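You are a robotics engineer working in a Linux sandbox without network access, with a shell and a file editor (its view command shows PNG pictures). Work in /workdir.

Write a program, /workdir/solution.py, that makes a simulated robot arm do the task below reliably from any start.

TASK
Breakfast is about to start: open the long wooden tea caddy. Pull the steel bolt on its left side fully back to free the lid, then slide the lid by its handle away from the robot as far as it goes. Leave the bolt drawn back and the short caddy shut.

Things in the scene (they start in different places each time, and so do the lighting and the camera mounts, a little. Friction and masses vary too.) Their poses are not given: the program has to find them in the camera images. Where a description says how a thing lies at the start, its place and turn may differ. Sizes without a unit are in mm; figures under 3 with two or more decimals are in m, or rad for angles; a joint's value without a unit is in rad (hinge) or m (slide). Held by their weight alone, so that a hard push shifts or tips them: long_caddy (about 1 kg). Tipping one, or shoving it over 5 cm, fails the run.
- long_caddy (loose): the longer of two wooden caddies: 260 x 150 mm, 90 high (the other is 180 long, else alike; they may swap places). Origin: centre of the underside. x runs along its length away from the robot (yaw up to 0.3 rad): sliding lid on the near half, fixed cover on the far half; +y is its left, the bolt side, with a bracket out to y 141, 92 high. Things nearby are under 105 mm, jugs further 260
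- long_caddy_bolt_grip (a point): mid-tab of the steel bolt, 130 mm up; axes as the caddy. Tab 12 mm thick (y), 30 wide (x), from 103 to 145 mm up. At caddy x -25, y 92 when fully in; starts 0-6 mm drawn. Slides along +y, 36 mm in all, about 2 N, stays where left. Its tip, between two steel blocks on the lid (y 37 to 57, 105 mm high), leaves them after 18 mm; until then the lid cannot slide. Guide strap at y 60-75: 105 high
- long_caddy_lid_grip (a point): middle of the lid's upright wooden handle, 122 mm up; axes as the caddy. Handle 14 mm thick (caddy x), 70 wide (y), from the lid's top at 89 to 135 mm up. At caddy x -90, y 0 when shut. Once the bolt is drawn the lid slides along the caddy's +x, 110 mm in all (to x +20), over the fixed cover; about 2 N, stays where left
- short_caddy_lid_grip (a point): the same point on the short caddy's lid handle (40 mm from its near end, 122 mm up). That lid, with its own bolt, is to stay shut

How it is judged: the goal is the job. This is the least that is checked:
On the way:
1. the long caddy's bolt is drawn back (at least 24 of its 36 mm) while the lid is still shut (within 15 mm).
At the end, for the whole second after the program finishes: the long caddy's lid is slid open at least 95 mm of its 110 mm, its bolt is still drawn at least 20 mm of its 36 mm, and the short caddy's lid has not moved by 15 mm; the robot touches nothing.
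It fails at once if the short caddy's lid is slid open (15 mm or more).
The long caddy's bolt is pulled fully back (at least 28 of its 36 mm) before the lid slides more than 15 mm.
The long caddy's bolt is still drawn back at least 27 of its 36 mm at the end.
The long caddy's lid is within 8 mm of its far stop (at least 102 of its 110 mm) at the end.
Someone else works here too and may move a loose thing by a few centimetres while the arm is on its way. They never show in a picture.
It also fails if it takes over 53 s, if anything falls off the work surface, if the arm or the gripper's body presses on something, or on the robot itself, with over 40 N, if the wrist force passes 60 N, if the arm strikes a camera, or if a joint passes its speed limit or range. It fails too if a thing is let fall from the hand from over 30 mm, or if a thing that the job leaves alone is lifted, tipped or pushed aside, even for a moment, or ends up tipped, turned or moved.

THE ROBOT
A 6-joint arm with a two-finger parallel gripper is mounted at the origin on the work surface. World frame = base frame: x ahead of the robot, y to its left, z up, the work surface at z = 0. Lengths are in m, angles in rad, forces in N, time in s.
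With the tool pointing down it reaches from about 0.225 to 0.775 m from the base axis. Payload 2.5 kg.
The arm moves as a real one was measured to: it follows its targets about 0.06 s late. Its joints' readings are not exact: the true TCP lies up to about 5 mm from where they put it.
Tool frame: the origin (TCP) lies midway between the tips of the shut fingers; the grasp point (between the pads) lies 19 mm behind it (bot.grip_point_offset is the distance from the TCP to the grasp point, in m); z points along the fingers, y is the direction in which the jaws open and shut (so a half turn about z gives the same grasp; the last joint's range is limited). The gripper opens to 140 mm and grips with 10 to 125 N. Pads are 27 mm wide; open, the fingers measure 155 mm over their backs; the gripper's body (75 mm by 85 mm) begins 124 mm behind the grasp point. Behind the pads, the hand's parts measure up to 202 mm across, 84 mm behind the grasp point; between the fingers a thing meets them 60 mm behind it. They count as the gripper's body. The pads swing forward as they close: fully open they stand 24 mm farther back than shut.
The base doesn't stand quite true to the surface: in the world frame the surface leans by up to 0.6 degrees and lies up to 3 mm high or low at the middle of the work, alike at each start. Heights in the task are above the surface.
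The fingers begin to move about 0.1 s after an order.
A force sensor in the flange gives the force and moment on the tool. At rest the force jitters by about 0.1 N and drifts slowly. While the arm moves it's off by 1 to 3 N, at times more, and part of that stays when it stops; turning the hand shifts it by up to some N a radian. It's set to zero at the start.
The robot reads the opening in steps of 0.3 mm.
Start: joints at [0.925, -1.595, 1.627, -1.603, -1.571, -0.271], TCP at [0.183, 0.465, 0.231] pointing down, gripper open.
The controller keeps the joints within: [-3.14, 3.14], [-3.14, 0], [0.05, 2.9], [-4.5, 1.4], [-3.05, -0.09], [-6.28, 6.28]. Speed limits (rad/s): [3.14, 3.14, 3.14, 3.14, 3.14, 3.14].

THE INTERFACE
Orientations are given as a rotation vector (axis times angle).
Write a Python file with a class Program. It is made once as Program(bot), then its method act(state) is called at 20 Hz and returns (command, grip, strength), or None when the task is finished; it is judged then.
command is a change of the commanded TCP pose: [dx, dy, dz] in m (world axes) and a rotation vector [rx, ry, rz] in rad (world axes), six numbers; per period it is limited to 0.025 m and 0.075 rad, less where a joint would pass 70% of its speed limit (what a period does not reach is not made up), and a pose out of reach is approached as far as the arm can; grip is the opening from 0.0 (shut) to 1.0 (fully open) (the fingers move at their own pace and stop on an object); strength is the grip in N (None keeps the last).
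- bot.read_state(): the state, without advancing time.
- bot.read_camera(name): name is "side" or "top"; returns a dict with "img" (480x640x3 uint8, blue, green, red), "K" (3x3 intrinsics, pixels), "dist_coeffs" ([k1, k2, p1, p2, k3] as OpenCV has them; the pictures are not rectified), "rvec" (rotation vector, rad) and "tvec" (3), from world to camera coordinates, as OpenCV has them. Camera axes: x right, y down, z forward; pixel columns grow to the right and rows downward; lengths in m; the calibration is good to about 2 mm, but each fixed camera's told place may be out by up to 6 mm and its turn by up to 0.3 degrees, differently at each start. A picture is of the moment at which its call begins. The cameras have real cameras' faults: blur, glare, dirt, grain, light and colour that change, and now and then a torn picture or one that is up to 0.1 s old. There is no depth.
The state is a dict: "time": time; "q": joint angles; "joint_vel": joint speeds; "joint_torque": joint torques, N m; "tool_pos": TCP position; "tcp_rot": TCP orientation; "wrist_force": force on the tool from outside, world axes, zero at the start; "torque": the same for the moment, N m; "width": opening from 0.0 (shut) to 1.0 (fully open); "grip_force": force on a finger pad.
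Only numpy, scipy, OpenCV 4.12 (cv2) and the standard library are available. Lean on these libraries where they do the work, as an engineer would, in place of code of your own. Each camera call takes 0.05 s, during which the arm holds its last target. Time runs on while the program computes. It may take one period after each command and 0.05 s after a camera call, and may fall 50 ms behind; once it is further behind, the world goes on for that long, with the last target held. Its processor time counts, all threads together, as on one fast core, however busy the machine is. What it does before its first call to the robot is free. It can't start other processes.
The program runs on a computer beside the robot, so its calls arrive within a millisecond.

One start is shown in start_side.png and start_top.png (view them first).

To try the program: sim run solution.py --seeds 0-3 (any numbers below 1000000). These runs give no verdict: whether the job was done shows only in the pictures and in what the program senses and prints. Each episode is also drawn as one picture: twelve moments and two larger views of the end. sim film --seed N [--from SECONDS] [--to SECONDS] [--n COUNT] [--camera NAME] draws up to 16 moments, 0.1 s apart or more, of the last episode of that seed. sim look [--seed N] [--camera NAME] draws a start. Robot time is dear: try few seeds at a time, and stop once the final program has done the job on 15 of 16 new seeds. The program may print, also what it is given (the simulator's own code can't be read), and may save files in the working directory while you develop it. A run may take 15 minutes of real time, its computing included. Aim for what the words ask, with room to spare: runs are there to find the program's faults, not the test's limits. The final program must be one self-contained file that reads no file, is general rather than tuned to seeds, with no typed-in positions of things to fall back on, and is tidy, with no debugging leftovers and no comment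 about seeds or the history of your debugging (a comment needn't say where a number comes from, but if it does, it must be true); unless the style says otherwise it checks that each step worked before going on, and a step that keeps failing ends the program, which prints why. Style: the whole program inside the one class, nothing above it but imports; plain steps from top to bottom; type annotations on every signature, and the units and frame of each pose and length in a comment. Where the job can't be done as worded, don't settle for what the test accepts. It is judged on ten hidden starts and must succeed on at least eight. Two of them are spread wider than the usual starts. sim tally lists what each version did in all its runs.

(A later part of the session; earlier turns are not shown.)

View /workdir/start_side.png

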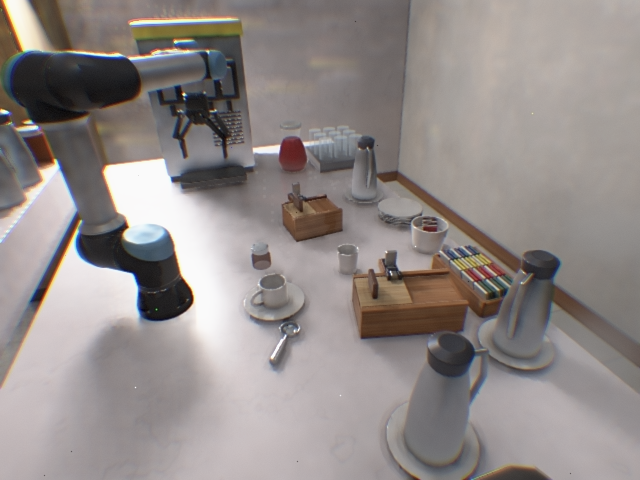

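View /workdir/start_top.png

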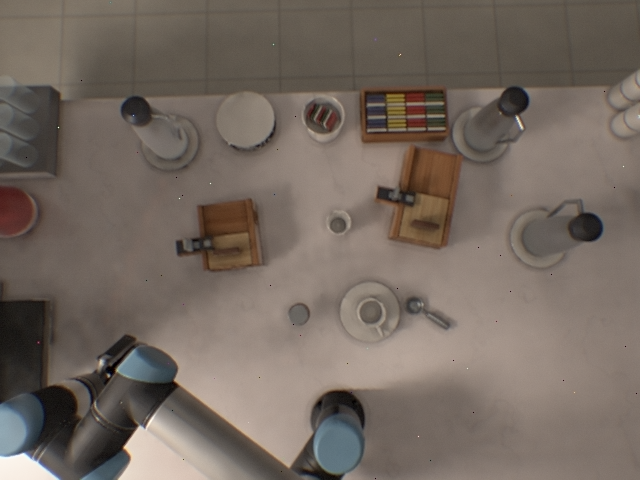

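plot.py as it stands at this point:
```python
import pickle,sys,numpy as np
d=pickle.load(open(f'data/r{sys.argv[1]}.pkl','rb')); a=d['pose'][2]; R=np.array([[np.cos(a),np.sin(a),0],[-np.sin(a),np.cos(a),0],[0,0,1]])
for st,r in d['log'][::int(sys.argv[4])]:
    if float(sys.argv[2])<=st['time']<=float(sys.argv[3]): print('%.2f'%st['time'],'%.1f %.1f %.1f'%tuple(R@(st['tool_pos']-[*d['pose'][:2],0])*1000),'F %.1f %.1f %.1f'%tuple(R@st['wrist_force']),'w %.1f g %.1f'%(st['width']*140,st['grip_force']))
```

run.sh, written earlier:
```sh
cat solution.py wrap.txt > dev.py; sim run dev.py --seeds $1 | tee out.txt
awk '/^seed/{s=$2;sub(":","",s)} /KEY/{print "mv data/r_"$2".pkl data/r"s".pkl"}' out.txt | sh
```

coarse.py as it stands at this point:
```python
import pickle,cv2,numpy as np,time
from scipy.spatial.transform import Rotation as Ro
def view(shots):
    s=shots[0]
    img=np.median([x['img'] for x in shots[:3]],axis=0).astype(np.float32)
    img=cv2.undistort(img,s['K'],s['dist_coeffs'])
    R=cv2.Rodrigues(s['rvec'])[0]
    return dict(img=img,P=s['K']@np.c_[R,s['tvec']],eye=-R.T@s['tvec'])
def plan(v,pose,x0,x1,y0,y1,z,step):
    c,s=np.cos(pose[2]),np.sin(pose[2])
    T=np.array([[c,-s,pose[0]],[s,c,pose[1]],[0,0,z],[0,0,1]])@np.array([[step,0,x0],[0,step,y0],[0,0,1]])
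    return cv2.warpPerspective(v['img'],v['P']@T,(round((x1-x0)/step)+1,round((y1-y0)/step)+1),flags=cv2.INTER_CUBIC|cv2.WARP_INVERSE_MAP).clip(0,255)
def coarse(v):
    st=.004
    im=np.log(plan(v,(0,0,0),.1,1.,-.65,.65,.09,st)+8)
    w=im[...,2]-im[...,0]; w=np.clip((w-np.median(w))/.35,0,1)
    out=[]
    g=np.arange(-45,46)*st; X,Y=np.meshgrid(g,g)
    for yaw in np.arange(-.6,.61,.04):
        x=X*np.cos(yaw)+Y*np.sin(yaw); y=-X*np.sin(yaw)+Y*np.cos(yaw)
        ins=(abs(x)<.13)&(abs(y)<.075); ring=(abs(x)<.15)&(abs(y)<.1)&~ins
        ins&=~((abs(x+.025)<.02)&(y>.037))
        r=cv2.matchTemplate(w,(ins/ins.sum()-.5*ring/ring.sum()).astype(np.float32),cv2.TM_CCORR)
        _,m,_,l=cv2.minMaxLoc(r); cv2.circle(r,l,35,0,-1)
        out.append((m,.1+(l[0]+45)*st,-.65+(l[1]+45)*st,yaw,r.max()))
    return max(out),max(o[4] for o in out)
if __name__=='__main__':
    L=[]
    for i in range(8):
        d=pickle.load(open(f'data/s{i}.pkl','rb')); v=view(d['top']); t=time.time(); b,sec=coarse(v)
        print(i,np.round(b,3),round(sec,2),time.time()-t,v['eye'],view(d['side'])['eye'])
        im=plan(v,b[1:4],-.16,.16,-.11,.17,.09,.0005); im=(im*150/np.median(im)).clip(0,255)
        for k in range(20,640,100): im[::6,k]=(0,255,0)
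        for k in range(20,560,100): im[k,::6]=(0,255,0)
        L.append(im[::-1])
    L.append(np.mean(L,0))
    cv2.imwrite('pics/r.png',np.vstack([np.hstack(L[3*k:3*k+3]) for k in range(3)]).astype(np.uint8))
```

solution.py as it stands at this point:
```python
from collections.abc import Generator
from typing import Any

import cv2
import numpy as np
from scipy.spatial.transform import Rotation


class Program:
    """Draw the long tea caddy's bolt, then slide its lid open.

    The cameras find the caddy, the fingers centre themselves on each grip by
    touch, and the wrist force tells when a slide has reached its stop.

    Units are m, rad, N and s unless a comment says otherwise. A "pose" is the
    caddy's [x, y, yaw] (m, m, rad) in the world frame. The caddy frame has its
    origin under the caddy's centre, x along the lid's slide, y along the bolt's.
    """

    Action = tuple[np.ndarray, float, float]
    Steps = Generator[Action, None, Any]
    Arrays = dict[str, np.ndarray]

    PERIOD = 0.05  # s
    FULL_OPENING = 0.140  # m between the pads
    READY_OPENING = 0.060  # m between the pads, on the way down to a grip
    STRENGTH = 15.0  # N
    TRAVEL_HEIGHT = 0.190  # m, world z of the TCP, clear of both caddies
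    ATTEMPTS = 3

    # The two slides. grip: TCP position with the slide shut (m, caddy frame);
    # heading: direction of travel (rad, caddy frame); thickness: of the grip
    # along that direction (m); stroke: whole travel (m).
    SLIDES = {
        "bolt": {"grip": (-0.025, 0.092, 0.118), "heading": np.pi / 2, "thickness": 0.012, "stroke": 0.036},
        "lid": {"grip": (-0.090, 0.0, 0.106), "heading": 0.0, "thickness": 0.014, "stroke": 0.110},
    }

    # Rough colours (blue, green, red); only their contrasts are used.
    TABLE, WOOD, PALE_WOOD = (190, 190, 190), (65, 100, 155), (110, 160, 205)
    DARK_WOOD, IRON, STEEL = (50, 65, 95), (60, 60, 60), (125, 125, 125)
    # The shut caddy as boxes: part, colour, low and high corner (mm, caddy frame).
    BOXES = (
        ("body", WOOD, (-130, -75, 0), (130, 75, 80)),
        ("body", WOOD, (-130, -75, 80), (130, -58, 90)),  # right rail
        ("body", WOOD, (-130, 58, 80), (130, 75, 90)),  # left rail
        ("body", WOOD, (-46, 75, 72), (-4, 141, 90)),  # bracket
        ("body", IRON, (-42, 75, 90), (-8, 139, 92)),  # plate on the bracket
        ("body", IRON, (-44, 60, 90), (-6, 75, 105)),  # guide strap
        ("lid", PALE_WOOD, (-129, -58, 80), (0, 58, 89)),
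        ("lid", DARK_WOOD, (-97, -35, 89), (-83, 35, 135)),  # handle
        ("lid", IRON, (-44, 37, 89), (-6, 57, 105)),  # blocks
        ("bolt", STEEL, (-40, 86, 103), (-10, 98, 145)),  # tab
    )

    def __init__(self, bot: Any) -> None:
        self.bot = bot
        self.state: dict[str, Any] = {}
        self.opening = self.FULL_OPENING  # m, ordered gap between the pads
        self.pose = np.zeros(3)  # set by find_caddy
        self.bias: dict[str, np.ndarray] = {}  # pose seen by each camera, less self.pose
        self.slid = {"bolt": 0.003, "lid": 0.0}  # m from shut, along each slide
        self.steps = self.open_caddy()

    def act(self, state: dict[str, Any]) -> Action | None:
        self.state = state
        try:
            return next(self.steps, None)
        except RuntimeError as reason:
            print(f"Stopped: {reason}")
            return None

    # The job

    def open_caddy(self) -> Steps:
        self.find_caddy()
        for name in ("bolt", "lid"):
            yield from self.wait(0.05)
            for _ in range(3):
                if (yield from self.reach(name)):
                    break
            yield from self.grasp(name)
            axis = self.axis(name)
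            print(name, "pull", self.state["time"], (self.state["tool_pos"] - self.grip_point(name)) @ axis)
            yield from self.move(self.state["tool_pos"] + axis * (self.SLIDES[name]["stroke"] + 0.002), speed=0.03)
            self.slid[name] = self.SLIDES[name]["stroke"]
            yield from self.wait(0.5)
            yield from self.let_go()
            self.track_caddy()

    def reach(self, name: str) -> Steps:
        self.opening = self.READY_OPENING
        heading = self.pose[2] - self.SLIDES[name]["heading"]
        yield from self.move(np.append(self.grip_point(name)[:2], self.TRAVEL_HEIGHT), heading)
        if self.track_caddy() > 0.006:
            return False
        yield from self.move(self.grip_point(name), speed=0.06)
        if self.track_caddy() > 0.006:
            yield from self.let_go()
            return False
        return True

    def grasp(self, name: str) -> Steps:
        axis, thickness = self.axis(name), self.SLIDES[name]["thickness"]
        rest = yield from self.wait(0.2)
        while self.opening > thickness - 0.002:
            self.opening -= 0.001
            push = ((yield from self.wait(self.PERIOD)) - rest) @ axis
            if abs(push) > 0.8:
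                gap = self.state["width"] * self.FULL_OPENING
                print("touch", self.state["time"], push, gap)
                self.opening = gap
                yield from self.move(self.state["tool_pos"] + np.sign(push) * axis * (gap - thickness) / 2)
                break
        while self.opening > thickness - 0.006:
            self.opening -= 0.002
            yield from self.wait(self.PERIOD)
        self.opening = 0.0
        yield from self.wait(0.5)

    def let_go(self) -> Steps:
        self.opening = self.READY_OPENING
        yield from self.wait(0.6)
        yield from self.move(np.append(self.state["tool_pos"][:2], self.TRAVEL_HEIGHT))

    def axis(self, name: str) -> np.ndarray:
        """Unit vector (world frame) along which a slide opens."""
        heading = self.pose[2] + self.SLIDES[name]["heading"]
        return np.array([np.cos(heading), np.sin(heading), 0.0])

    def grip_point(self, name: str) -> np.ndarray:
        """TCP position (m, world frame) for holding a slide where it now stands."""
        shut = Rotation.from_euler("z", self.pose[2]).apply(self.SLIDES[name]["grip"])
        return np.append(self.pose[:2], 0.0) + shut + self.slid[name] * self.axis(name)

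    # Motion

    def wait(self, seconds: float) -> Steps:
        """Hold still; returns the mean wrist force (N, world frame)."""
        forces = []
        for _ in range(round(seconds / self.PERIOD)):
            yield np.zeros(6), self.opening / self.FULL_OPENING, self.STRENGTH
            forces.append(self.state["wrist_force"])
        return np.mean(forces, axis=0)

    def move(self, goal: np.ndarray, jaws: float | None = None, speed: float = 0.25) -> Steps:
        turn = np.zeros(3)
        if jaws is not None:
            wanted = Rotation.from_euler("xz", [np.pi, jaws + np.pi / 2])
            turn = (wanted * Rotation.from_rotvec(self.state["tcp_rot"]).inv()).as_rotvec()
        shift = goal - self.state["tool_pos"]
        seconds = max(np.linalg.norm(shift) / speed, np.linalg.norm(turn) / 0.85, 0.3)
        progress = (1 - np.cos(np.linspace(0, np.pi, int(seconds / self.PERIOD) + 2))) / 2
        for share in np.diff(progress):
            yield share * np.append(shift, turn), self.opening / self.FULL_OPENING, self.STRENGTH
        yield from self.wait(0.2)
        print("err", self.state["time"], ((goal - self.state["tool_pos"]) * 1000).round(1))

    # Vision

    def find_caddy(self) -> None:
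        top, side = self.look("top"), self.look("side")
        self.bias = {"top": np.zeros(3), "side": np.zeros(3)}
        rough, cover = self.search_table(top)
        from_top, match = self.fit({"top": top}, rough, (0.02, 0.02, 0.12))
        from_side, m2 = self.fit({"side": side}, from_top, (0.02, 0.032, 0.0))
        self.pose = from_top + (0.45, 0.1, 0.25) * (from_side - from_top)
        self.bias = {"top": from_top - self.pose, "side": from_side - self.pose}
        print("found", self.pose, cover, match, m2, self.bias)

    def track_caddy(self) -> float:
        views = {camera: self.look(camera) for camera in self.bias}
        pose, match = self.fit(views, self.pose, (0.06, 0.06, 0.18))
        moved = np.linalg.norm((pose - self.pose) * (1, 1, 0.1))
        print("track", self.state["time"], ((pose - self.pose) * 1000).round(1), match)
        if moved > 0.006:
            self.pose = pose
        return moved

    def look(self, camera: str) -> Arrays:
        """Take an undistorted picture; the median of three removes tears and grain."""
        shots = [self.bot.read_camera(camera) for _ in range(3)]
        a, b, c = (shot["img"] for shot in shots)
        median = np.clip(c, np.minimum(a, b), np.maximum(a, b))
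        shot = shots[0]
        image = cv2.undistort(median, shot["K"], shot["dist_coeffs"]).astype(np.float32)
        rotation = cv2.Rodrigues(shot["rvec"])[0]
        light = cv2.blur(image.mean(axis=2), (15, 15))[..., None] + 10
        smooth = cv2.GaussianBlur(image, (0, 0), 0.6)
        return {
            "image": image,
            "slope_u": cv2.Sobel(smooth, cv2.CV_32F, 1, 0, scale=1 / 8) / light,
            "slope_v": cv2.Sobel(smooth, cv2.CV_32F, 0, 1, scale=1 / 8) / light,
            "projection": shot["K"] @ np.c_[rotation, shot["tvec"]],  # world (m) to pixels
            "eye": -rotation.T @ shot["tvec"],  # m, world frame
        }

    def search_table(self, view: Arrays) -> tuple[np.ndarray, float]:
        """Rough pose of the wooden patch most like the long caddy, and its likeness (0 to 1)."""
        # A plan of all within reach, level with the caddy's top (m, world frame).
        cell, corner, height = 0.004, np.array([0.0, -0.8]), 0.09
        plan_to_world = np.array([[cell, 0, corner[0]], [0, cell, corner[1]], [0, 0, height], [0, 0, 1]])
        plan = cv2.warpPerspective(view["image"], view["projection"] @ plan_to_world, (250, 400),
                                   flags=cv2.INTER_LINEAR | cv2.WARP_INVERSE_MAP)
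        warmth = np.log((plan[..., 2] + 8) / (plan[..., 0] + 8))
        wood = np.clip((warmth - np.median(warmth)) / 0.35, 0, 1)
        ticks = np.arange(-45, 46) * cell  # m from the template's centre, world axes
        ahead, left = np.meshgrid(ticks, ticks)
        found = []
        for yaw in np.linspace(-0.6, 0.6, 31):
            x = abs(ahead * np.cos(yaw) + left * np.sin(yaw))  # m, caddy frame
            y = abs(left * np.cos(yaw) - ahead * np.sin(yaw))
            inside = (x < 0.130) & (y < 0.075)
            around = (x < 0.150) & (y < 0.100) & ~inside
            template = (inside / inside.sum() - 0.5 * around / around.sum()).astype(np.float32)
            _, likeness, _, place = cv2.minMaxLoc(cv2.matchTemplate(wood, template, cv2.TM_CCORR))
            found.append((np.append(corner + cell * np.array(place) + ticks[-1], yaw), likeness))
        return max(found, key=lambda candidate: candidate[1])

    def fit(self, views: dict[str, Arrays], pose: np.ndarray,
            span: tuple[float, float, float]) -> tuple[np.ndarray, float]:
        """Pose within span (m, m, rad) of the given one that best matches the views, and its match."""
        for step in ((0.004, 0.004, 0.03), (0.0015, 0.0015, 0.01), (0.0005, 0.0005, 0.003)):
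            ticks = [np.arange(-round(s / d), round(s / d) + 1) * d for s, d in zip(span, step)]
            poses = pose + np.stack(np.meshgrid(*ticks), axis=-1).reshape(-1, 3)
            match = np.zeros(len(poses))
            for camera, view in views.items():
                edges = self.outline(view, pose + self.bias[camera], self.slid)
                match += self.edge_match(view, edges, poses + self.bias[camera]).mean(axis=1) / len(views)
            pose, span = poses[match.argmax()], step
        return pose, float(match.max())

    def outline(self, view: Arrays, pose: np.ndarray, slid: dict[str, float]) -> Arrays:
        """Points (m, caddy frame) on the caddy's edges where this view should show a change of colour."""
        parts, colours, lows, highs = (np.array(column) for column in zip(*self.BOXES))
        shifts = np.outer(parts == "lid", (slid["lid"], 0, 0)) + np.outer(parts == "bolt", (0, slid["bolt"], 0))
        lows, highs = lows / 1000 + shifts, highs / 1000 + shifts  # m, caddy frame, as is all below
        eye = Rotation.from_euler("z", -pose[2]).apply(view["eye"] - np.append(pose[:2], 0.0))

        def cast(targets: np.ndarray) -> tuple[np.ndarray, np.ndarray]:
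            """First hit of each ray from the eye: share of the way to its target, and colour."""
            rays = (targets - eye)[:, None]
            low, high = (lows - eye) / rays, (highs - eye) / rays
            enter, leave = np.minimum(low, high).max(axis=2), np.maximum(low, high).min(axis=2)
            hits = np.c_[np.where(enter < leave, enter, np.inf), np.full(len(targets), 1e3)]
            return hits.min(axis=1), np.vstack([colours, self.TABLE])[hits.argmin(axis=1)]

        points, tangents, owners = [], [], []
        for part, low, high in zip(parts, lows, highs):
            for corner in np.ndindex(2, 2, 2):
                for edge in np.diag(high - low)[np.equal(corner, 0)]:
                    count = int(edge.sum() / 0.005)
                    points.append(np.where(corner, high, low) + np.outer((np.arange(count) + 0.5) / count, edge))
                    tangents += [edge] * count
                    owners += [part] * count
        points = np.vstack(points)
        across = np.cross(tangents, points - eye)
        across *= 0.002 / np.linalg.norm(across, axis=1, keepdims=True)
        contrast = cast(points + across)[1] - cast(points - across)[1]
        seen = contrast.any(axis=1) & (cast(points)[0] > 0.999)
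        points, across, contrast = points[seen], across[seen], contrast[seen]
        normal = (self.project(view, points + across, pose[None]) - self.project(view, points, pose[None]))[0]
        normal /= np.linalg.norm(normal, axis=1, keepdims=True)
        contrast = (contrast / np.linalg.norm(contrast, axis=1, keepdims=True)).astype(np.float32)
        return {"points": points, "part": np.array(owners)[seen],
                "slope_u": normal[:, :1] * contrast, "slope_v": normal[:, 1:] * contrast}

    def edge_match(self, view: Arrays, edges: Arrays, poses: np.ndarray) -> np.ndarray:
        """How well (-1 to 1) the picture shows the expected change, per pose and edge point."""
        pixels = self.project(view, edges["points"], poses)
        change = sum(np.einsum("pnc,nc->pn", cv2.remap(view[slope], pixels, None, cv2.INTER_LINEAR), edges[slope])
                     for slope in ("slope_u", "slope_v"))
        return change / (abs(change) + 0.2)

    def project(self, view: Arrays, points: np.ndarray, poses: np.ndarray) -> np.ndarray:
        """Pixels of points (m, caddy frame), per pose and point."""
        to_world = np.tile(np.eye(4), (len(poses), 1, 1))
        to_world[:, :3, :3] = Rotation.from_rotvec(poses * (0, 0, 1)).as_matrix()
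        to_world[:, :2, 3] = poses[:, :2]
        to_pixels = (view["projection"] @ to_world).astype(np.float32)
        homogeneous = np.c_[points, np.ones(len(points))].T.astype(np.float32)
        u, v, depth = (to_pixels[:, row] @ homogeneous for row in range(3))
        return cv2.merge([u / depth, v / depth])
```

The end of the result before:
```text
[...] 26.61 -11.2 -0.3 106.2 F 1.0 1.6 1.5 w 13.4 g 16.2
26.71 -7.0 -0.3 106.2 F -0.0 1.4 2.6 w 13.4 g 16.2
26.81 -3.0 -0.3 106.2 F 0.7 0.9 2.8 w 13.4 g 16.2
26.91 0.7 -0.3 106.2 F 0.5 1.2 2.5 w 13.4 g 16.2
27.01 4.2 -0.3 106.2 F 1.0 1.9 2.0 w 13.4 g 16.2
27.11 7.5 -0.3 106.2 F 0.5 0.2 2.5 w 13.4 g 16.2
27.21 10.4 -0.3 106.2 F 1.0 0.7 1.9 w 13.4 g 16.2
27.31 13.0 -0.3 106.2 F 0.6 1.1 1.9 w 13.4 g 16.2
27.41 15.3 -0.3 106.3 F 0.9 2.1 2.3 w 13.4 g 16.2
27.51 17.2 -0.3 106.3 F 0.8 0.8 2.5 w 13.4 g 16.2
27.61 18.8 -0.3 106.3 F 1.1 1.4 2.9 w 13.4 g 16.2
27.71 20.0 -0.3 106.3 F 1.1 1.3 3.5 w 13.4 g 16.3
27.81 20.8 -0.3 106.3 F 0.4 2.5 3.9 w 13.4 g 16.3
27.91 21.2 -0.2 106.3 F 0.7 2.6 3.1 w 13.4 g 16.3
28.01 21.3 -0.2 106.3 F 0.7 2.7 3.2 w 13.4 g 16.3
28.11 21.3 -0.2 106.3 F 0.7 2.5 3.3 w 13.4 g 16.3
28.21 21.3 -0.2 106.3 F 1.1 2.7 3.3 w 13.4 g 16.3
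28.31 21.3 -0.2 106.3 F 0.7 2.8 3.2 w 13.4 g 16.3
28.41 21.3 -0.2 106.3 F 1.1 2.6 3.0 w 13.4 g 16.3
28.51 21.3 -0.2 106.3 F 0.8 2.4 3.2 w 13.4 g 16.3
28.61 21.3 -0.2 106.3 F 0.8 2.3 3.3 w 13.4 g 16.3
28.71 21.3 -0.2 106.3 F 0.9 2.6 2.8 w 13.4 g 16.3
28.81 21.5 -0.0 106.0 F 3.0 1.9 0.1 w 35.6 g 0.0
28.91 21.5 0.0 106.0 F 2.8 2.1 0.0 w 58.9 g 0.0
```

```bash
cd /workdir; cat > show.py <<'E'
import pickle,sys,numpy as np,cv2
from solution import Program
s=Program(None); rows=[]
for seed in sys.argv[1].split(','):
    d=pickle.load(open(f'data/r{seed}.pkl','rb'))
    for cam in('top','side'):
        V=[v for v in d['views'] if v[0]==cam]; L=[]
        for k in map(int,sys.argv[2].split(',')):
            _,t,v,pose,slid,bias=V[k]
            c=s.project(v,np.array([[0,.02,.07]]),d['pose'][None])[0,0].round().astype(int)-[80,60]
            im=v['image'][c[1]:c[1]+120,c[0]:c[0]+160].astype(np.float32); im=cv2.resize(im*140/np.median(im),None,fx=3,fy=3,interpolation=cv2.INTER_CUBIC).clip(0,255).astype(np.uint8)
            im[::8,::60]=(0,255,0); im[::60,::8]=(0,255,0)
            cv2.putText(im,'%s %.1f'%(seed,t),(5,20),0,.6,(0,0,255),2); L.append(im)
        rows.append(np.hstack(L))
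cv2.imwrite('pics/r.png',np.vstack(rows))
E
python3 show.py 1,2 0,2,4,-1; python3 plot.py 2 14 17 1;python3 plot.py 2 28 33 3
```

View /workdir/pics/r.png

```text
14.04 -25.5 85.2 118.1 F -1.8 -1.5 0.5 w 11.2 g 16.7
14.09 -25.5 85.2 118.1 F -1.8 -1.9 0.7 w 11.2 g 16.7
14.14 -25.5 85.2 118.1 F -1.8 -1.5 0.9 w 11.2 g 16.7
14.19 -25.5 85.2 118.1 F -2.0 -1.5 0.7 w 11.2 g 16.7
14.24 -25.5 85.2 118.1 F -1.8 -1.6 0.6 w 11.2 g 16.7
14.29 -25.5 85.2 118.1 F -1.8 -1.9 0.4 w 11.2 g 16.7
14.34 -25.5 85.2 118.1 F -1.8 -1.4 0.4 w 11.2 g 16.7
14.39 -25.5 85.2 118.1 F -1.7 -1.8 0.7 w 11.2 g 16.7
14.44 -25.5 85.2 118.1 F -1.6 -1.6 0.7 w 11.2 g 16.7
14.49 -25.5 85.2 118.1 F -1.7 -1.9 0.8 w 11.2 g 16.7
14.54 -25.6 85.3 118.1 F -2.7 -3.2 0.8 w 11.2 g 16.8
14.59 -25.6 85.5 118.1 F -2.7 -3.1 1.7 w 11.2 g 16.8
14.64 -25.6 86.2 118.1 F -2.4 -2.9 1.6 w 11.2 g 16.8
14.69 -25.6 87.1 118.1 F -2.2 -3.6 1.3 w 11.2 g 16.8
14.74 -25.6 88.2 118.1 F -2.7 -3.4 1.5 w 11.2 g 16.8
14.79 -25.6 89.6 118.1 F -3.7 -4.1 1.4 w 11.2 g 16.9
14.84 -25.6 91.2 118.1 F -3.2 -4.1 1.2 w 11.2 g 16.9
14.89 -25.6 93.0 118.1 F -2.8 -3.2 2.0 w 11.2 g 16.9
14.94 -25.6 94.9 118.1 F -2.8 -4.3 1.7 w 11.2 g 16.9
14.99 -25.6 97.0 118.2 F -3.9 -3.8 2.5 w 11.2 g 16.9
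15.04 -25.6 99.2 118.2 F -3.7 -3.8 2.8 w 11.2 g 16.9
15.09 -25.7 101.4 118.2 F -5.1 -3.1 2.8 w 11.2 g 17.0
15.14 -25.7 103.7 118.2 F -3.2 -3.7 3.6 w 11.2 g 17.0
15.19 -25.7 106.0 118.2 F -3.7 -3.1 2.8 w 11.2 g 17.0
15.24 -25.7 108.3 118.3 F -3.3 -3.3 3.3 w 11.2 g 17.0
15.29 -25.7 110.5 118.3 F -3.4 -3.4 3.6 w 11.2 g 17.0
15.34 -25.7 112.6 118.3 F -3.0 -2.8 4.1 w 11.2 g 17.1
15.39 -25.7 114.6 118.3 F -3.0 -3.7 4.7 w 11.2 g 17.1
15.44 -25.7 116.4 118.3 F -3.0 -3.0 4.7 w 11.2 g 17.1
15.49 -25.7 117.9 118.3 F -1.9 -3.6 4.8 w 11.2 g 17.0
15.54 -25.6 119.3 118.3 F -2.5 -4.4 3.5 w 11.2 g 17.0
15.59 -25.5 120.5 118.3 F -2.1 -4.3 3.7 w 11.2 g 17.0
15.64 -25.5 121.5 118.3 F -1.8 -4.4 3.7 w 11.2 g 17.0
15.69 -25.5 122.2 118.3 F -1.6 -4.2 3.5 w 11.2 g 17.0
15.74 -25.5 122.7 118.3 F -1.5 -4.5 3.3 w 11.2 g 17.0
15.79 -25.5 122.8 118.3 F -1.9 -4.7 3.4 w 11.2 g 17.0
15.84 -25.5 122.9 118.3 F -1.8 -4.7 3.1 w 11.2 g 17.0
15.89 -25.5 122.9 118.3 F -2.0 -4.6 3.1 w 11.2 g 17.0
15.94 -25.5 122.9 118.3 F -1.9 -4.4 3.1 w 11.2 g 17.0
15.99 -25.5 122.9 118.3 F -2.0 -4.6 3.1 w 11.2 g 17.0
16.04 -25.5 122.9 118.3 F -2.1 -4.6 3.0 w 11.2 g 17.0
16.09 -25.5 122.8 118.3 F -1.9 -4.4 3.1 w 11.2 g 17.0
16.14 -25.5 122.9 118.3 F -1.8 -4.3 3.3 w 11.2 g 17.0
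16.19 -25.5 122.9 118.3 F -1.8 -4.3 3.2 w 11.2 g 17.0
16.24 -25.5 122.9 118.3 F -1.8 -4.4 3.0 w 11.2 g 17.0
16.29 -25.5 122.9 118.3 F -2.0 -4.4 3.0 w 11.2 g 17.0
16.34 -25.5 122.8 118.3 F -2.0 -4.8 3.1 w 11.2 g 17.0
16.39 -25.5 122.9 118.3 F -1.9 -4.7 3.4 w 11.2 g 17.0
16.44 -25.5 122.9 118.3 F -1.9 -4.5 2.9 w 11.2 g 17.0
16.49 -25.5 122.9 118.3 F -2.0 -4.4 2.9 w 11.2 g 17.0
16.54 -25.5 122.9 118.3 F -2.0 -4.6 3.1 w 11.2 g 17.0
16.59 -25.7 123.0 118.2 F -2.3 -1.6 -0.1 w 21.4 g 0.0
16.64 -25.7 123.1 118.1 F -2.5 -1.6 -0.2 w 33.7 g 0.0
16.69 -25.8 123.1 118.0 F -2.3 -1.9 -0.2 w 46.3 g 0.0
16.74 -25.8 123.1 118.0 F -2.2 -1.7 0.0 w 58.1 g 0.0
16.79 -25.8 123.1 118.0 F -2.2 -1.7 -0.4 w 60.0 g 0.0
16.84 -25.8 123.1 118.0 F -2.5 -1.8 -0.4 w 60.0 g 0.0
16.89 -25.8 123.1 118.0 F -2.4 -2.0 -0.5 w 60.0 g 0.0
16.94 -25.8 123.1 118.0 F -2.4 -1.6 -0.2 w 60.0 g 0.0
16.99 -25.8 123.1 118.0 F -2.4 -1.8 -0.0 w 60.0 g 0.0
28.00 -91.0 0.1 106.1 F 0.8 0.0 0.3 w 13.4 g 15.0
28.15 -91.0 0.1 106.1 F 0.7 -0.0 0.2 w 13.4 g 15.0
28.30 -90.9 0.0 106.1 F -1.7 -0.8 2.1 w 13.4 g 15.2
28.45 -90.0 0.0 106.1 F -1.3 -0.5 1.8 w 13.4 g 15.1
28.60 -88.1 0.0 106.1 F -1.2 -0.6 1.7 w 13.4 g 15.1
28.75 -85.5 0.0 106.1 F -1.0 -0.2 1.9 w 13.4 g 15.1
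28.90 -82.0 0.1 106.0 F -2.1 0.0 1.9 w 13.4 g 15.1
29.05 -77.8 0.1 106.0 F -1.1 -1.0 1.8 w 13.4 g 15.1
29.20 -72.9 0.1 106.0 F -1.8 -1.3 2.3 w 13.4 g 15.1
29.35 -67.4 0.1 106.0 F -2.1 0.2 1.8 w 13.4 g 15.1
29.50 -61.4 0.1 106.0 F -1.1 -0.1 2.0 w 13.4 g 15.1
29.65 -55.0 0.1 106.0 F -1.3 -0.5 1.8 w 13.4 g 15.1
29.80 -48.3 0.1 106.0 F -2.0 -0.4 1.0 w 13.4 g 15.0
29.95 -41.4 0.1 106.0 F -2.1 -0.7 1.2 w 13.4 g 15.0
30.10 -34.4 0.2 106.0 F -1.3 0.3 -0.4 w 13.4 g 15.0
30.25 -27.4 0.1 106.0 F -2.3 1.0 1.0 w 13.4 g 15.0
30.40 -20.5 0.2 106.0 F -1.6 0.6 0.1 w 13.4 g 14.9
30.55 -13.9 0.2 106.0 F -1.6 1.1 -0.2 w 13.4 g 14.9
30.70 -7.6 0.2 105.9 F -2.5 0.7 -0.0 w 13.4 g 14.9
30.85 -1.7 0.2 105.9 F -1.6 0.4 -0.3 w 13.4 g 14.9
31.00 3.7 0.2 105.9 F -1.6 0.3 0.7 w 13.4 g 14.9
31.15 8.4 0.2 105.9 F -1.6 0.9 -0.3 w 13.4 g 14.9
31.30 12.4 0.2 105.9 F -0.9 0.7 0.2 w 13.4 g 14.9
31.45 15.7 0.2 105.9 F -1.1 1.5 -0.2 w 13.4 g 14.9
31.60 18.2 0.2 105.9 F -1.2 1.0 -0.8 w 13.4 g 14.9
31.75 19.8 0.1 105.9 F -1.6 -0.3 0.8 w 13.4 g 15.0
31.90 20.6 0.0 105.9 F -2.2 0.4 0.5 w 13.4 g 15.0
32.05 20.7 0.0 105.9 F -2.5 0.3 0.1 w 13.4 g 15.0
32.20 20.7 0.1 105.9 F -2.6 0.3 0.4 w 13.4 g 15.0
32.35 20.7 0.0 105.9 F -2.7 0.2 0.5 w 13.4 g 15.0
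32.50 20.7 0.1 105.9 F -2.7 0.4 0.1 w 13.4 g 15.0
32.65 20.7 0.0 105.9 F -2.8 0.2 0.5 w 13.4 g 15.0
32.80 20.9 0.0 106.0 F -0.6 0.2 0.2 w 35.9 g 0.0
32.95 20.9 0.0 106.0 F -0.5 0.1 0.2 w 60.0 g 0.0
```

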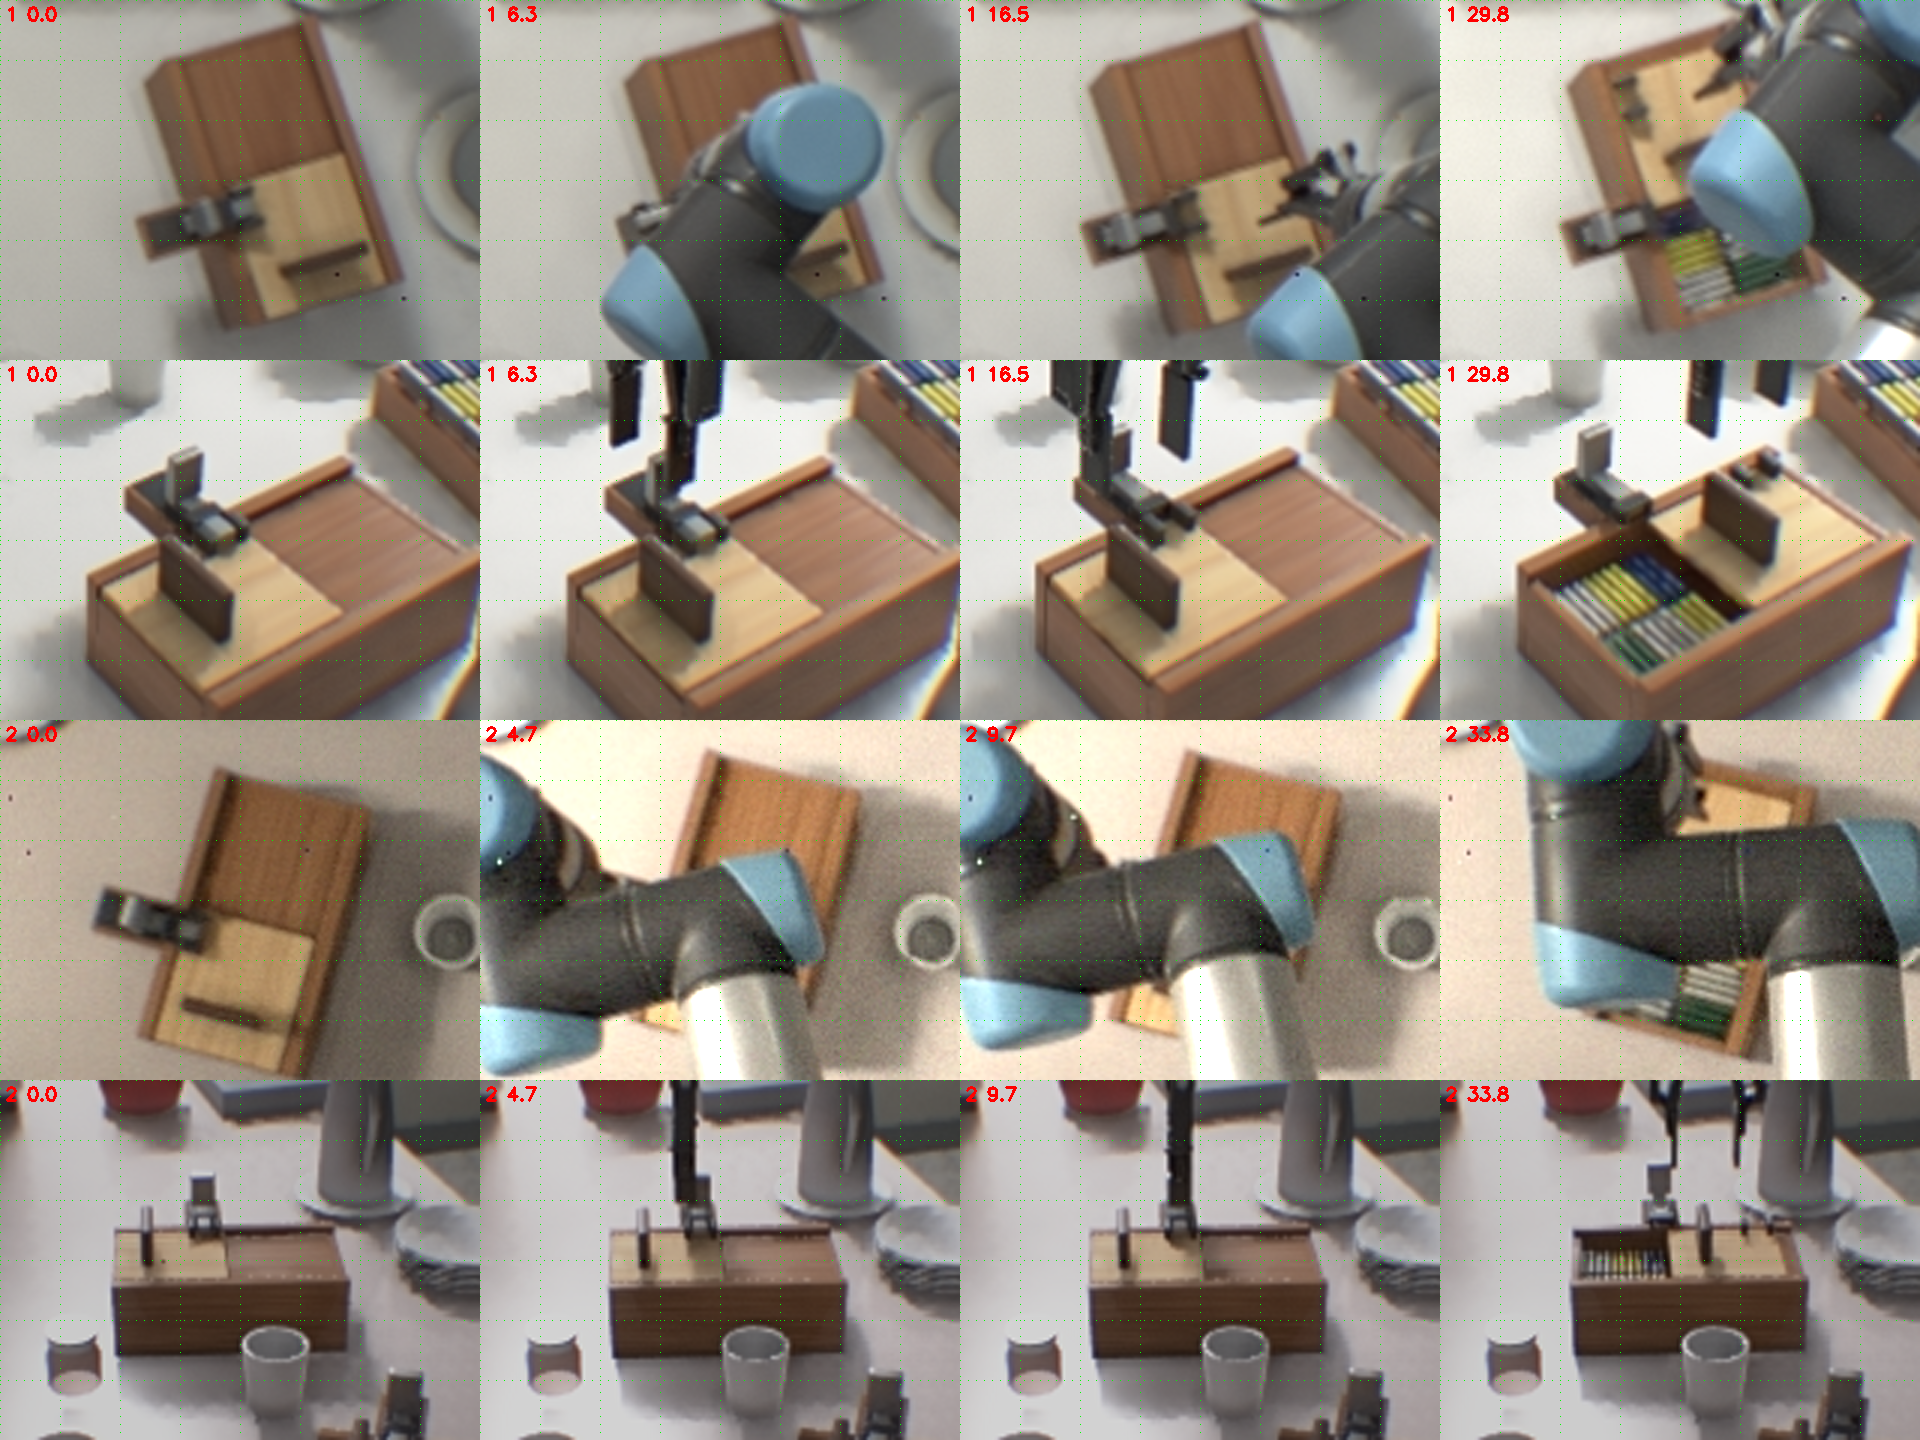

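```bash
cd /workdir; cat > edit.py <<'E'
s=open('solution.py').read()
def between(a,b,new):
    global s
    i,j=s.index(a),s.index(b); s=s[:i]+new+s[j:]
between('    The cameras find','    Units are','''    The cameras find the caddy and the fingers centre themselves on each grip by
    touch. The caddy slips on the table about as easily as its parts slide, so
    the hand presses down as it pulls, and the cameras measure any slip.

''')
between('    READY_OPENING =','    # Rough colours','''    READY_OPENING = 0.070  # m between the pads, on the way down to a grip
    STRENGTH = 25.0  # N
    TRAVEL_HEIGHT = 0.185  # m, world z of the TCP, clear of both caddies
    HOVER = 0.044  # m above a grip point, fingertips just clear of the grip
    WIDE_SPAN = (0.06, 0.06, 0.18)  # change of pose searched when someone may have moved the caddy
    NEAR_SPAN = (0.02, 0.02, 0.06)  # change of pose searched when it is nearly known
    ATTEMPTS = 3

    # The two slides. grip: TCP position with the slide shut (m, caddy frame);
    # heading: direction of travel (rad, caddy frame); along that direction (m),
    # thickness: of the grip, stroke: whole travel, slack: most it may start open;
    # press: downward force while sliding (N), less on the overhanging bolt.
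    SLIDES = {
        "bolt": {"grip": (-0.025, 0.092, 0.118), "heading": np.pi / 2,
                 "thickness": 0.012, "stroke": 0.036, "slack": 0.006, "press": 5.0},
        "lid": {"grip": (-0.090, 0.0, 0.108), "heading": 0.0,
                "thickness": 0.014, "stroke": 0.110, "slack": 0.003, "press": 9.0},
    }

''')
s=s.replace('{"bolt": 0.003, "lid": 0.0}  # m from shut, along each slide','{name: slide["slack"] / 2 for name, slide in self.SLIDES.items()}  # m from shut')
between('    def open_caddy','    def look','''    def open_caddy(self) -> Steps:
        self.find_caddy()

        yield from self.take_hold("bolt")
        yield from self.slide_open("bolt")
        yield from self.let_go()

        yield from self.take_hold("lid")
        yield from self.slide_open("lid")
        yield from self.let_go()

        self.track_caddy(self.NEAR_SPAN)
        print("The bolt is drawn and the lid is open.")

    def take_hold(self, name: str) -> Steps:
        """Grip a slide, starting again if the caddy is moved or the fingers miss."""
        for _ in range(self.ATTEMPTS):
            self.opening = self.READY_OPENING
            grip = self.grip_point(name)  # m, world frame
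            jaws = self.pose[2] - self.SLIDES[name]["heading"]  # rad, world frame
            yield from self.move(np.append(grip[:2], self.TRAVEL_HEIGHT), jaws)
            yield from self.move(grip + (0, 0, self.HOVER))
            if self.track_caddy(self.WIDE_SPAN):
                problem = "the caddy was moved"
            elif not (yield from self.lower(self.HOVER)):
                problem = "the fingers met something on the way down"
            elif self.track_caddy(self.WIDE_SPAN):
                problem = "the caddy was moved"
            elif not (yield from self.grasp(name)):
                problem = "the fingers did not close on it"
            else:
                return
            print(f"No hold on the {name}: {problem}.")
            yield from self.let_go()
            self.track_caddy(self.WIDE_SPAN)
        raise RuntimeError(f"could not take hold of the {name}")

    def grasp(self, name: str) -> Steps:
        """Close until one pad touches, centre the hand, and grip; returns whether it holds."""
        axis, thickness = self.jaw_axis(name), self.SLIDES[name]["thickness"]
        unloaded = yield from self.wait(0.2)
        while self.opening > thickness - 0.003:
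            self.opening -= 0.0015
            push = ((yield from self.wait(self.PERIOD)) - unloaded) @ axis
            if abs(push) > 0.8:
                self.opening = self.state["width"] * self.FULL_OPENING
                off_centre = np.sign(push) * (self.opening - thickness) / 2  # m along the axis
                print("touch", name, self.state["time"], push, off_centre)  #DBG
                yield from self.move(self.state["tool_pos"] + off_centre * axis)
                break
        while self.opening > 0.0:
            self.opening = max(self.opening - 0.004, 0.0)
            yield from self.wait(self.PERIOD)
        yield from self.wait(0.25)
        return self.holds(name)

    def slide_open(self, name: str) -> Steps:
        """Take the held slide to its stop. Lengths are in m along the slide."""
        slide, axis = self.SLIDES[name], self.jaw_axis(name)
        free_run, tolerance = slide["stroke"] - slide["slack"], 0.002
        self.track_caddy(self.NEAR_SPAN)
        hand_start, caddy_start = self.state["tool_pos"] @ axis, self.grip_point(name) @ axis

        # The part of the stroke that is surely free; slip of the caddy is made up.
        travel = 0.0
        while travel < free_run - tolerance:
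            yield from self.pull(axis, min(free_run - travel, 0.04), 0.04, slide["press"])
            self.track_caddy((0.044, 0.044, 0.06))
            slip = self.grip_point(name) @ axis - caddy_start
            travel = self.state["tool_pos"] @ axis - hand_start - slip
            print("run", name, self.state["time"], travel, slip)  #DBG
            if not self.holds(name) or abs(slip) > 0.02:
                raise RuntimeError(f"the {name} does not slide")
        yield from self.pull(axis, slide["stroke"] - travel + tolerance, 0.008, slide["press"])
        self.track_caddy(self.NEAR_SPAN)
        slip = self.grip_point(name) @ axis - caddy_start
        travel = self.state["tool_pos"] @ axis - hand_start - slip
        print("end", name, self.state["time"], travel, slip)  #DBG

    def let_go(self) -> Steps:
        """Open the fingers and lift them clear."""
        self.opening = self.READY_OPENING
        yield from self.wait(0.4)
        if self.state["width"] * self.FULL_OPENING < self.READY_OPENING / 2:
            raise RuntimeError("the fingers did not open")
        yield from self.move(np.append(self.state["tool_pos"][:2], self.TRAVEL_HEIGHT))

    def holds(self, name: str) -> bool:
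        """Whether the gap between the pads matches the thickness of a slide's grip."""
        return abs(self.state["width"] * self.FULL_OPENING - self.SLIDES[name]["thickness"]) < 0.003

    def slide_axis(self, name: str) -> np.ndarray:
        """Unit vector (world frame) along which a slide opens."""
        heading = self.pose[2] + self.SLIDES[name]["heading"]
        return np.array([np.cos(heading), np.sin(heading), 0.0])

    def jaw_axis(self, name: str) -> np.ndarray:
        """The same direction taken from the jaws, which square the caddy up as they grip."""
        jaws = Rotation.from_rotvec(self.state["tcp_rot"]).apply((0, 1, 0))
        return jaws * np.sign(jaws @ self.slide_axis(name))

    def grip_point(self, name: str) -> np.ndarray:
        """TCP position (m, world frame) for holding a slide where it now stands."""
        shut = Rotation.from_euler("z", self.pose[2]).apply(self.SLIDES[name]["grip"])
        return np.append(self.pose[:2], 0.0) + shut + self.slid[name] * self.slide_axis(name)

    # Motion

    def order(self, shift: ArrayLike = (0, 0, 0), turn: ArrayLike = (0, 0, 0)) -> Action:
        """One period's action: a shift (m) and turn (rad) of the TCP, in world axes."""
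        return np.append(shift, turn).astype(float), self.opening / self.FULL_OPENING, self.STRENGTH

    def wait(self, seconds: float) -> Steps:
        """Hold still; returns the mean wrist force (N, world frame)."""
        forces = []
        for _ in range(round(seconds / self.PERIOD)):
            yield self.order()
            forces.append(self.state["wrist_force"])
        return np.mean(forces, axis=0)

    def move(self, goal: np.ndarray, jaws: float | None = None) -> Steps:
        """Move the TCP straight to goal (m), turning the jaws to a heading (rad); world frame."""
        shift, turn = goal - self.state["tool_pos"], np.zeros(3)
        if jaws is not None:
            wanted = Rotation.from_euler("xz", [np.pi, jaws + np.pi / 2])
            turn = (wanted * Rotation.from_rotvec(self.state["tcp_rot"]).inv()).as_rotvec()
        seconds = max(np.linalg.norm(shift) / 0.25, np.linalg.norm(turn) / 0.85, 0.35)
        progress = (1 - np.cos(np.linspace(0, np.pi, int(seconds / self.PERIOD) + 2))) / 2
        for share in np.diff(progress):
            yield self.order(share * shift, share * turn)
        yield from self.wait(0.2)
        if np.linalg.norm(goal - self.state["tool_pos"]) > 0.01:
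            raise RuntimeError(f"the arm did not reach {goal.round(3)}")

    def lower(self, depth: float) -> Steps:
        """Go down slowly by depth (m), backing off on contact; returns whether the way was free."""
        step = 0.001  # m per period
        unloaded = self.state["wrist_force"][2]
        for _ in range(round(depth / step)):
            yield self.order((0, 0, -step))
            if self.state["wrist_force"][2] - unloaded > 6.0:
                yield self.order((0, 0, 5 * step))
                return False
        yield from self.wait(0.15)
        return True

    def pull(self, name: str, distance: float, speed: float) -> Steps:
        """Move the held slide on by distance (m) at speed (m/s), pressing the caddy on to the table."""
        axis, count = self.jaw_axis(name), int(np.ceil(distance / speed / self.PERIOD))
        give = 2e-5  # m of height per N of force error, each period
        for step in [0.0] * 6 + [distance / count] * count + [0.0] * 3:
            force = self.state["wrist_force"] - self.unloaded
            if np.linalg.norm(force) > 30.0:
                raise RuntimeError(f"the {name} is jammed")
            yield self.order(step * axis + (0, 0, give * (force[2] - self.SLIDES[name]["press"])))
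        self.slid[name] += distance

    # Vision

    def find_caddy(self) -> None:
        top, side = self.look("top"), self.look("side")
        self.bias = {"top": np.zeros(3), "side": np.zeros(3)}
        rough, cover = self.search_table(top)
        from_top, match = self.fit({"top": top}, rough, (0.02, 0.02, 0.12))
        from_side, m2 = self.fit({"side": side}, from_top, (0.02, 0.036, 0.0))
        self.pose = from_top + (0.45, 0.25, 0.25) * (from_side - from_top)
        self.bias = {"top": from_top - self.pose, "side": from_side - self.pose}
        print("found", self.pose, cover, match, m2, from_side - from_top)  #DBG

    def track_caddy(self, span: tuple[float, float, float]) -> bool:
        """Update the pose from both cameras; returns whether the caddy has clearly moved."""
        views = {camera: self.look(camera) for camera in self.bias}
        pose, match = self.fit(views, self.pose, span)
        change, self.pose = pose - self.pose, pose
        print("track %.1f" % self.state["time"], (change * 1000).round(1), round(match, 2))  #DBG
        return bool(np.linalg.norm(change[:2]) > 0.006 or abs(change[2]) > 0.05)

''')
s=s.replace('unloaded = yield from self.wait(0.2)','self.unloaded = yield from self.wait(0.2)').replace('self.PERIOD)) - unloaded','self.PERIOD)) - self.unloaded')
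s=s.replace('        self.pose = np.zeros(3)','        self.unloaded = np.zeros(3)  # N, world frame: wrist force just before gripping\n        self.pose = np.zeros(3)')
s=s.replace('self.pull(axis,','self.pull(name,').replace(', slide["press"])',')').replace('self.grip_point(name) @ axis','self.pose[:2] @ axis[:2]')
s=s.replace('import numpy as np\n','import numpy as np\nfrom numpy.typing import ArrayLike\n')
open('solution.py','w').write(s)
E
python3 edit.py; sh run.sh 1,5 
```

```text
seed 1: ran (35.67 s, 3.32 s of it while the program computed)
  peaks (forces smoothed over 0.04 s; joint_speed as a share of its limit): {'wrist_N': 9.56, 'joint_speed': 0.48}
  printed:
    KEY 0.35466
    found [ 0.5422 -0.356   0.2715] 0.8235600590705872 0.4205351173877716 0.33736148476600647 [ 0.006 -0.022  0.006]
    track 4.4 [ 0.5  0.  -7. ] 0.24
    track 7.7 [0.5 0.  0. ] 0.26
    touch bolt 9.95 -1.7649571460751106 -0.013317
    track 11.2 [-0.5  0.   0. ] 0.27
    track 12.8 [ 0.  1. 10.] 0.27
    run bolt 12.8083 0.02862818314060206 0.0009634083075871214
    track 14.9 [-0.5  2.5 -3. ] 0.27
    end bolt 14.9167 0.03528102097746083 0.003505948102676071
    track 18.8 [-0.5 -0.5  7. ] 0.31
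    track 22.0 [0.  0.5 3. ] 0.27
    touch lid 25.0333 -0.8780385869464689 -0.00026099999999999995
    track 26.0 [0.5 0.  0. ] 0.28
    track 27.8 [ 0.  -0.5  0. ] 0.27
    run lid 27.8333 0.040198973054295484 -0.00013408433983252976
    track 29.7 [-1.  -0.5 -9. ] 0.29
    run lid 29.6667 0.08133491728766185 -0.001231540630026784
    track 31.2 [-0.5 -0.5 -4. ] 0.29
    run lid 31.2 0.10763565430883831 -0.0018473109450400926
    track 32.6 [1.  0.5 9. ] 0.28
    end lid 32.6417 0.11066347523347253 -0.0007498546548458385
    track 33.9 [-0.5  0.  -6. ] 0.32
    The bolt is drawn and the lid is open.
    END 33.9417
seed 5: ran (35.01 s, 3.26 s of it while the program computed)
  peaks (forces smoothed over 0.04 s; joint_speed as a share of its limit): {'wrist_N': 9.7, 'joint_speed': 0.48}
  printed:
    KEY 0.36640
    found [ 0.6027   -0.305625 -0.13775 ] 0.8313663005828857 0.33755257725715637 0.24392887949943542 [-0.004  -0.0185 -0.003 ]
    track 4.3 [0. 0. 3.] 0.16
    track 7.8 [0.  0.5 7. ] 0.16
    track 11.4 [ 0.  0. -3.] 0.16
    track 12.9 [-0.5  0.  -6. ] 0.16
    run bolt 12.8917 0.029732451239409 -6.857912349889084e-05
    track 14.8 [ 1.  7. -9.] 0.17
    end bolt 14.8167 0.030733850556861203 0.00700242315946642
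    track 18.7 [ -3.5  -2.5 -24. ] 0.22
    track 21.9 [ 4.  1. 30.] 0.22
    track 25.3 [ -5.   -0.5 -19. ] 0.21
    track 27.0 [-2.5  0.   0. ] 0.2
    run lid 27.0083 0.04274027228872812 -0.0024735590148429187
    track 28.9 [ 1. -1. -6.] 0.21
    run lid 28.9083 0.0816166755713773 -0.0013390806428613677
    track 30.5 [0.5 1.  3. ] 0.21
    run lid 30.4583 0.10666778672842525 -0.000989423605937123
    track 32.0 [-0.5  0.5 -9. ] 0.21
    end lid 32.0167 0.1124004866007835 -0.0015566627919277876
    track 33.3 [0.  0.5 4. ] 0.22
    The bolt is drawn and the lid is open.
    END 33.325
seed 1 drawn, picture: /workdir/pics/film_14_1.png
seed 5 drawn, picture: /workdir/pics/film_14_5.png
2 run
```

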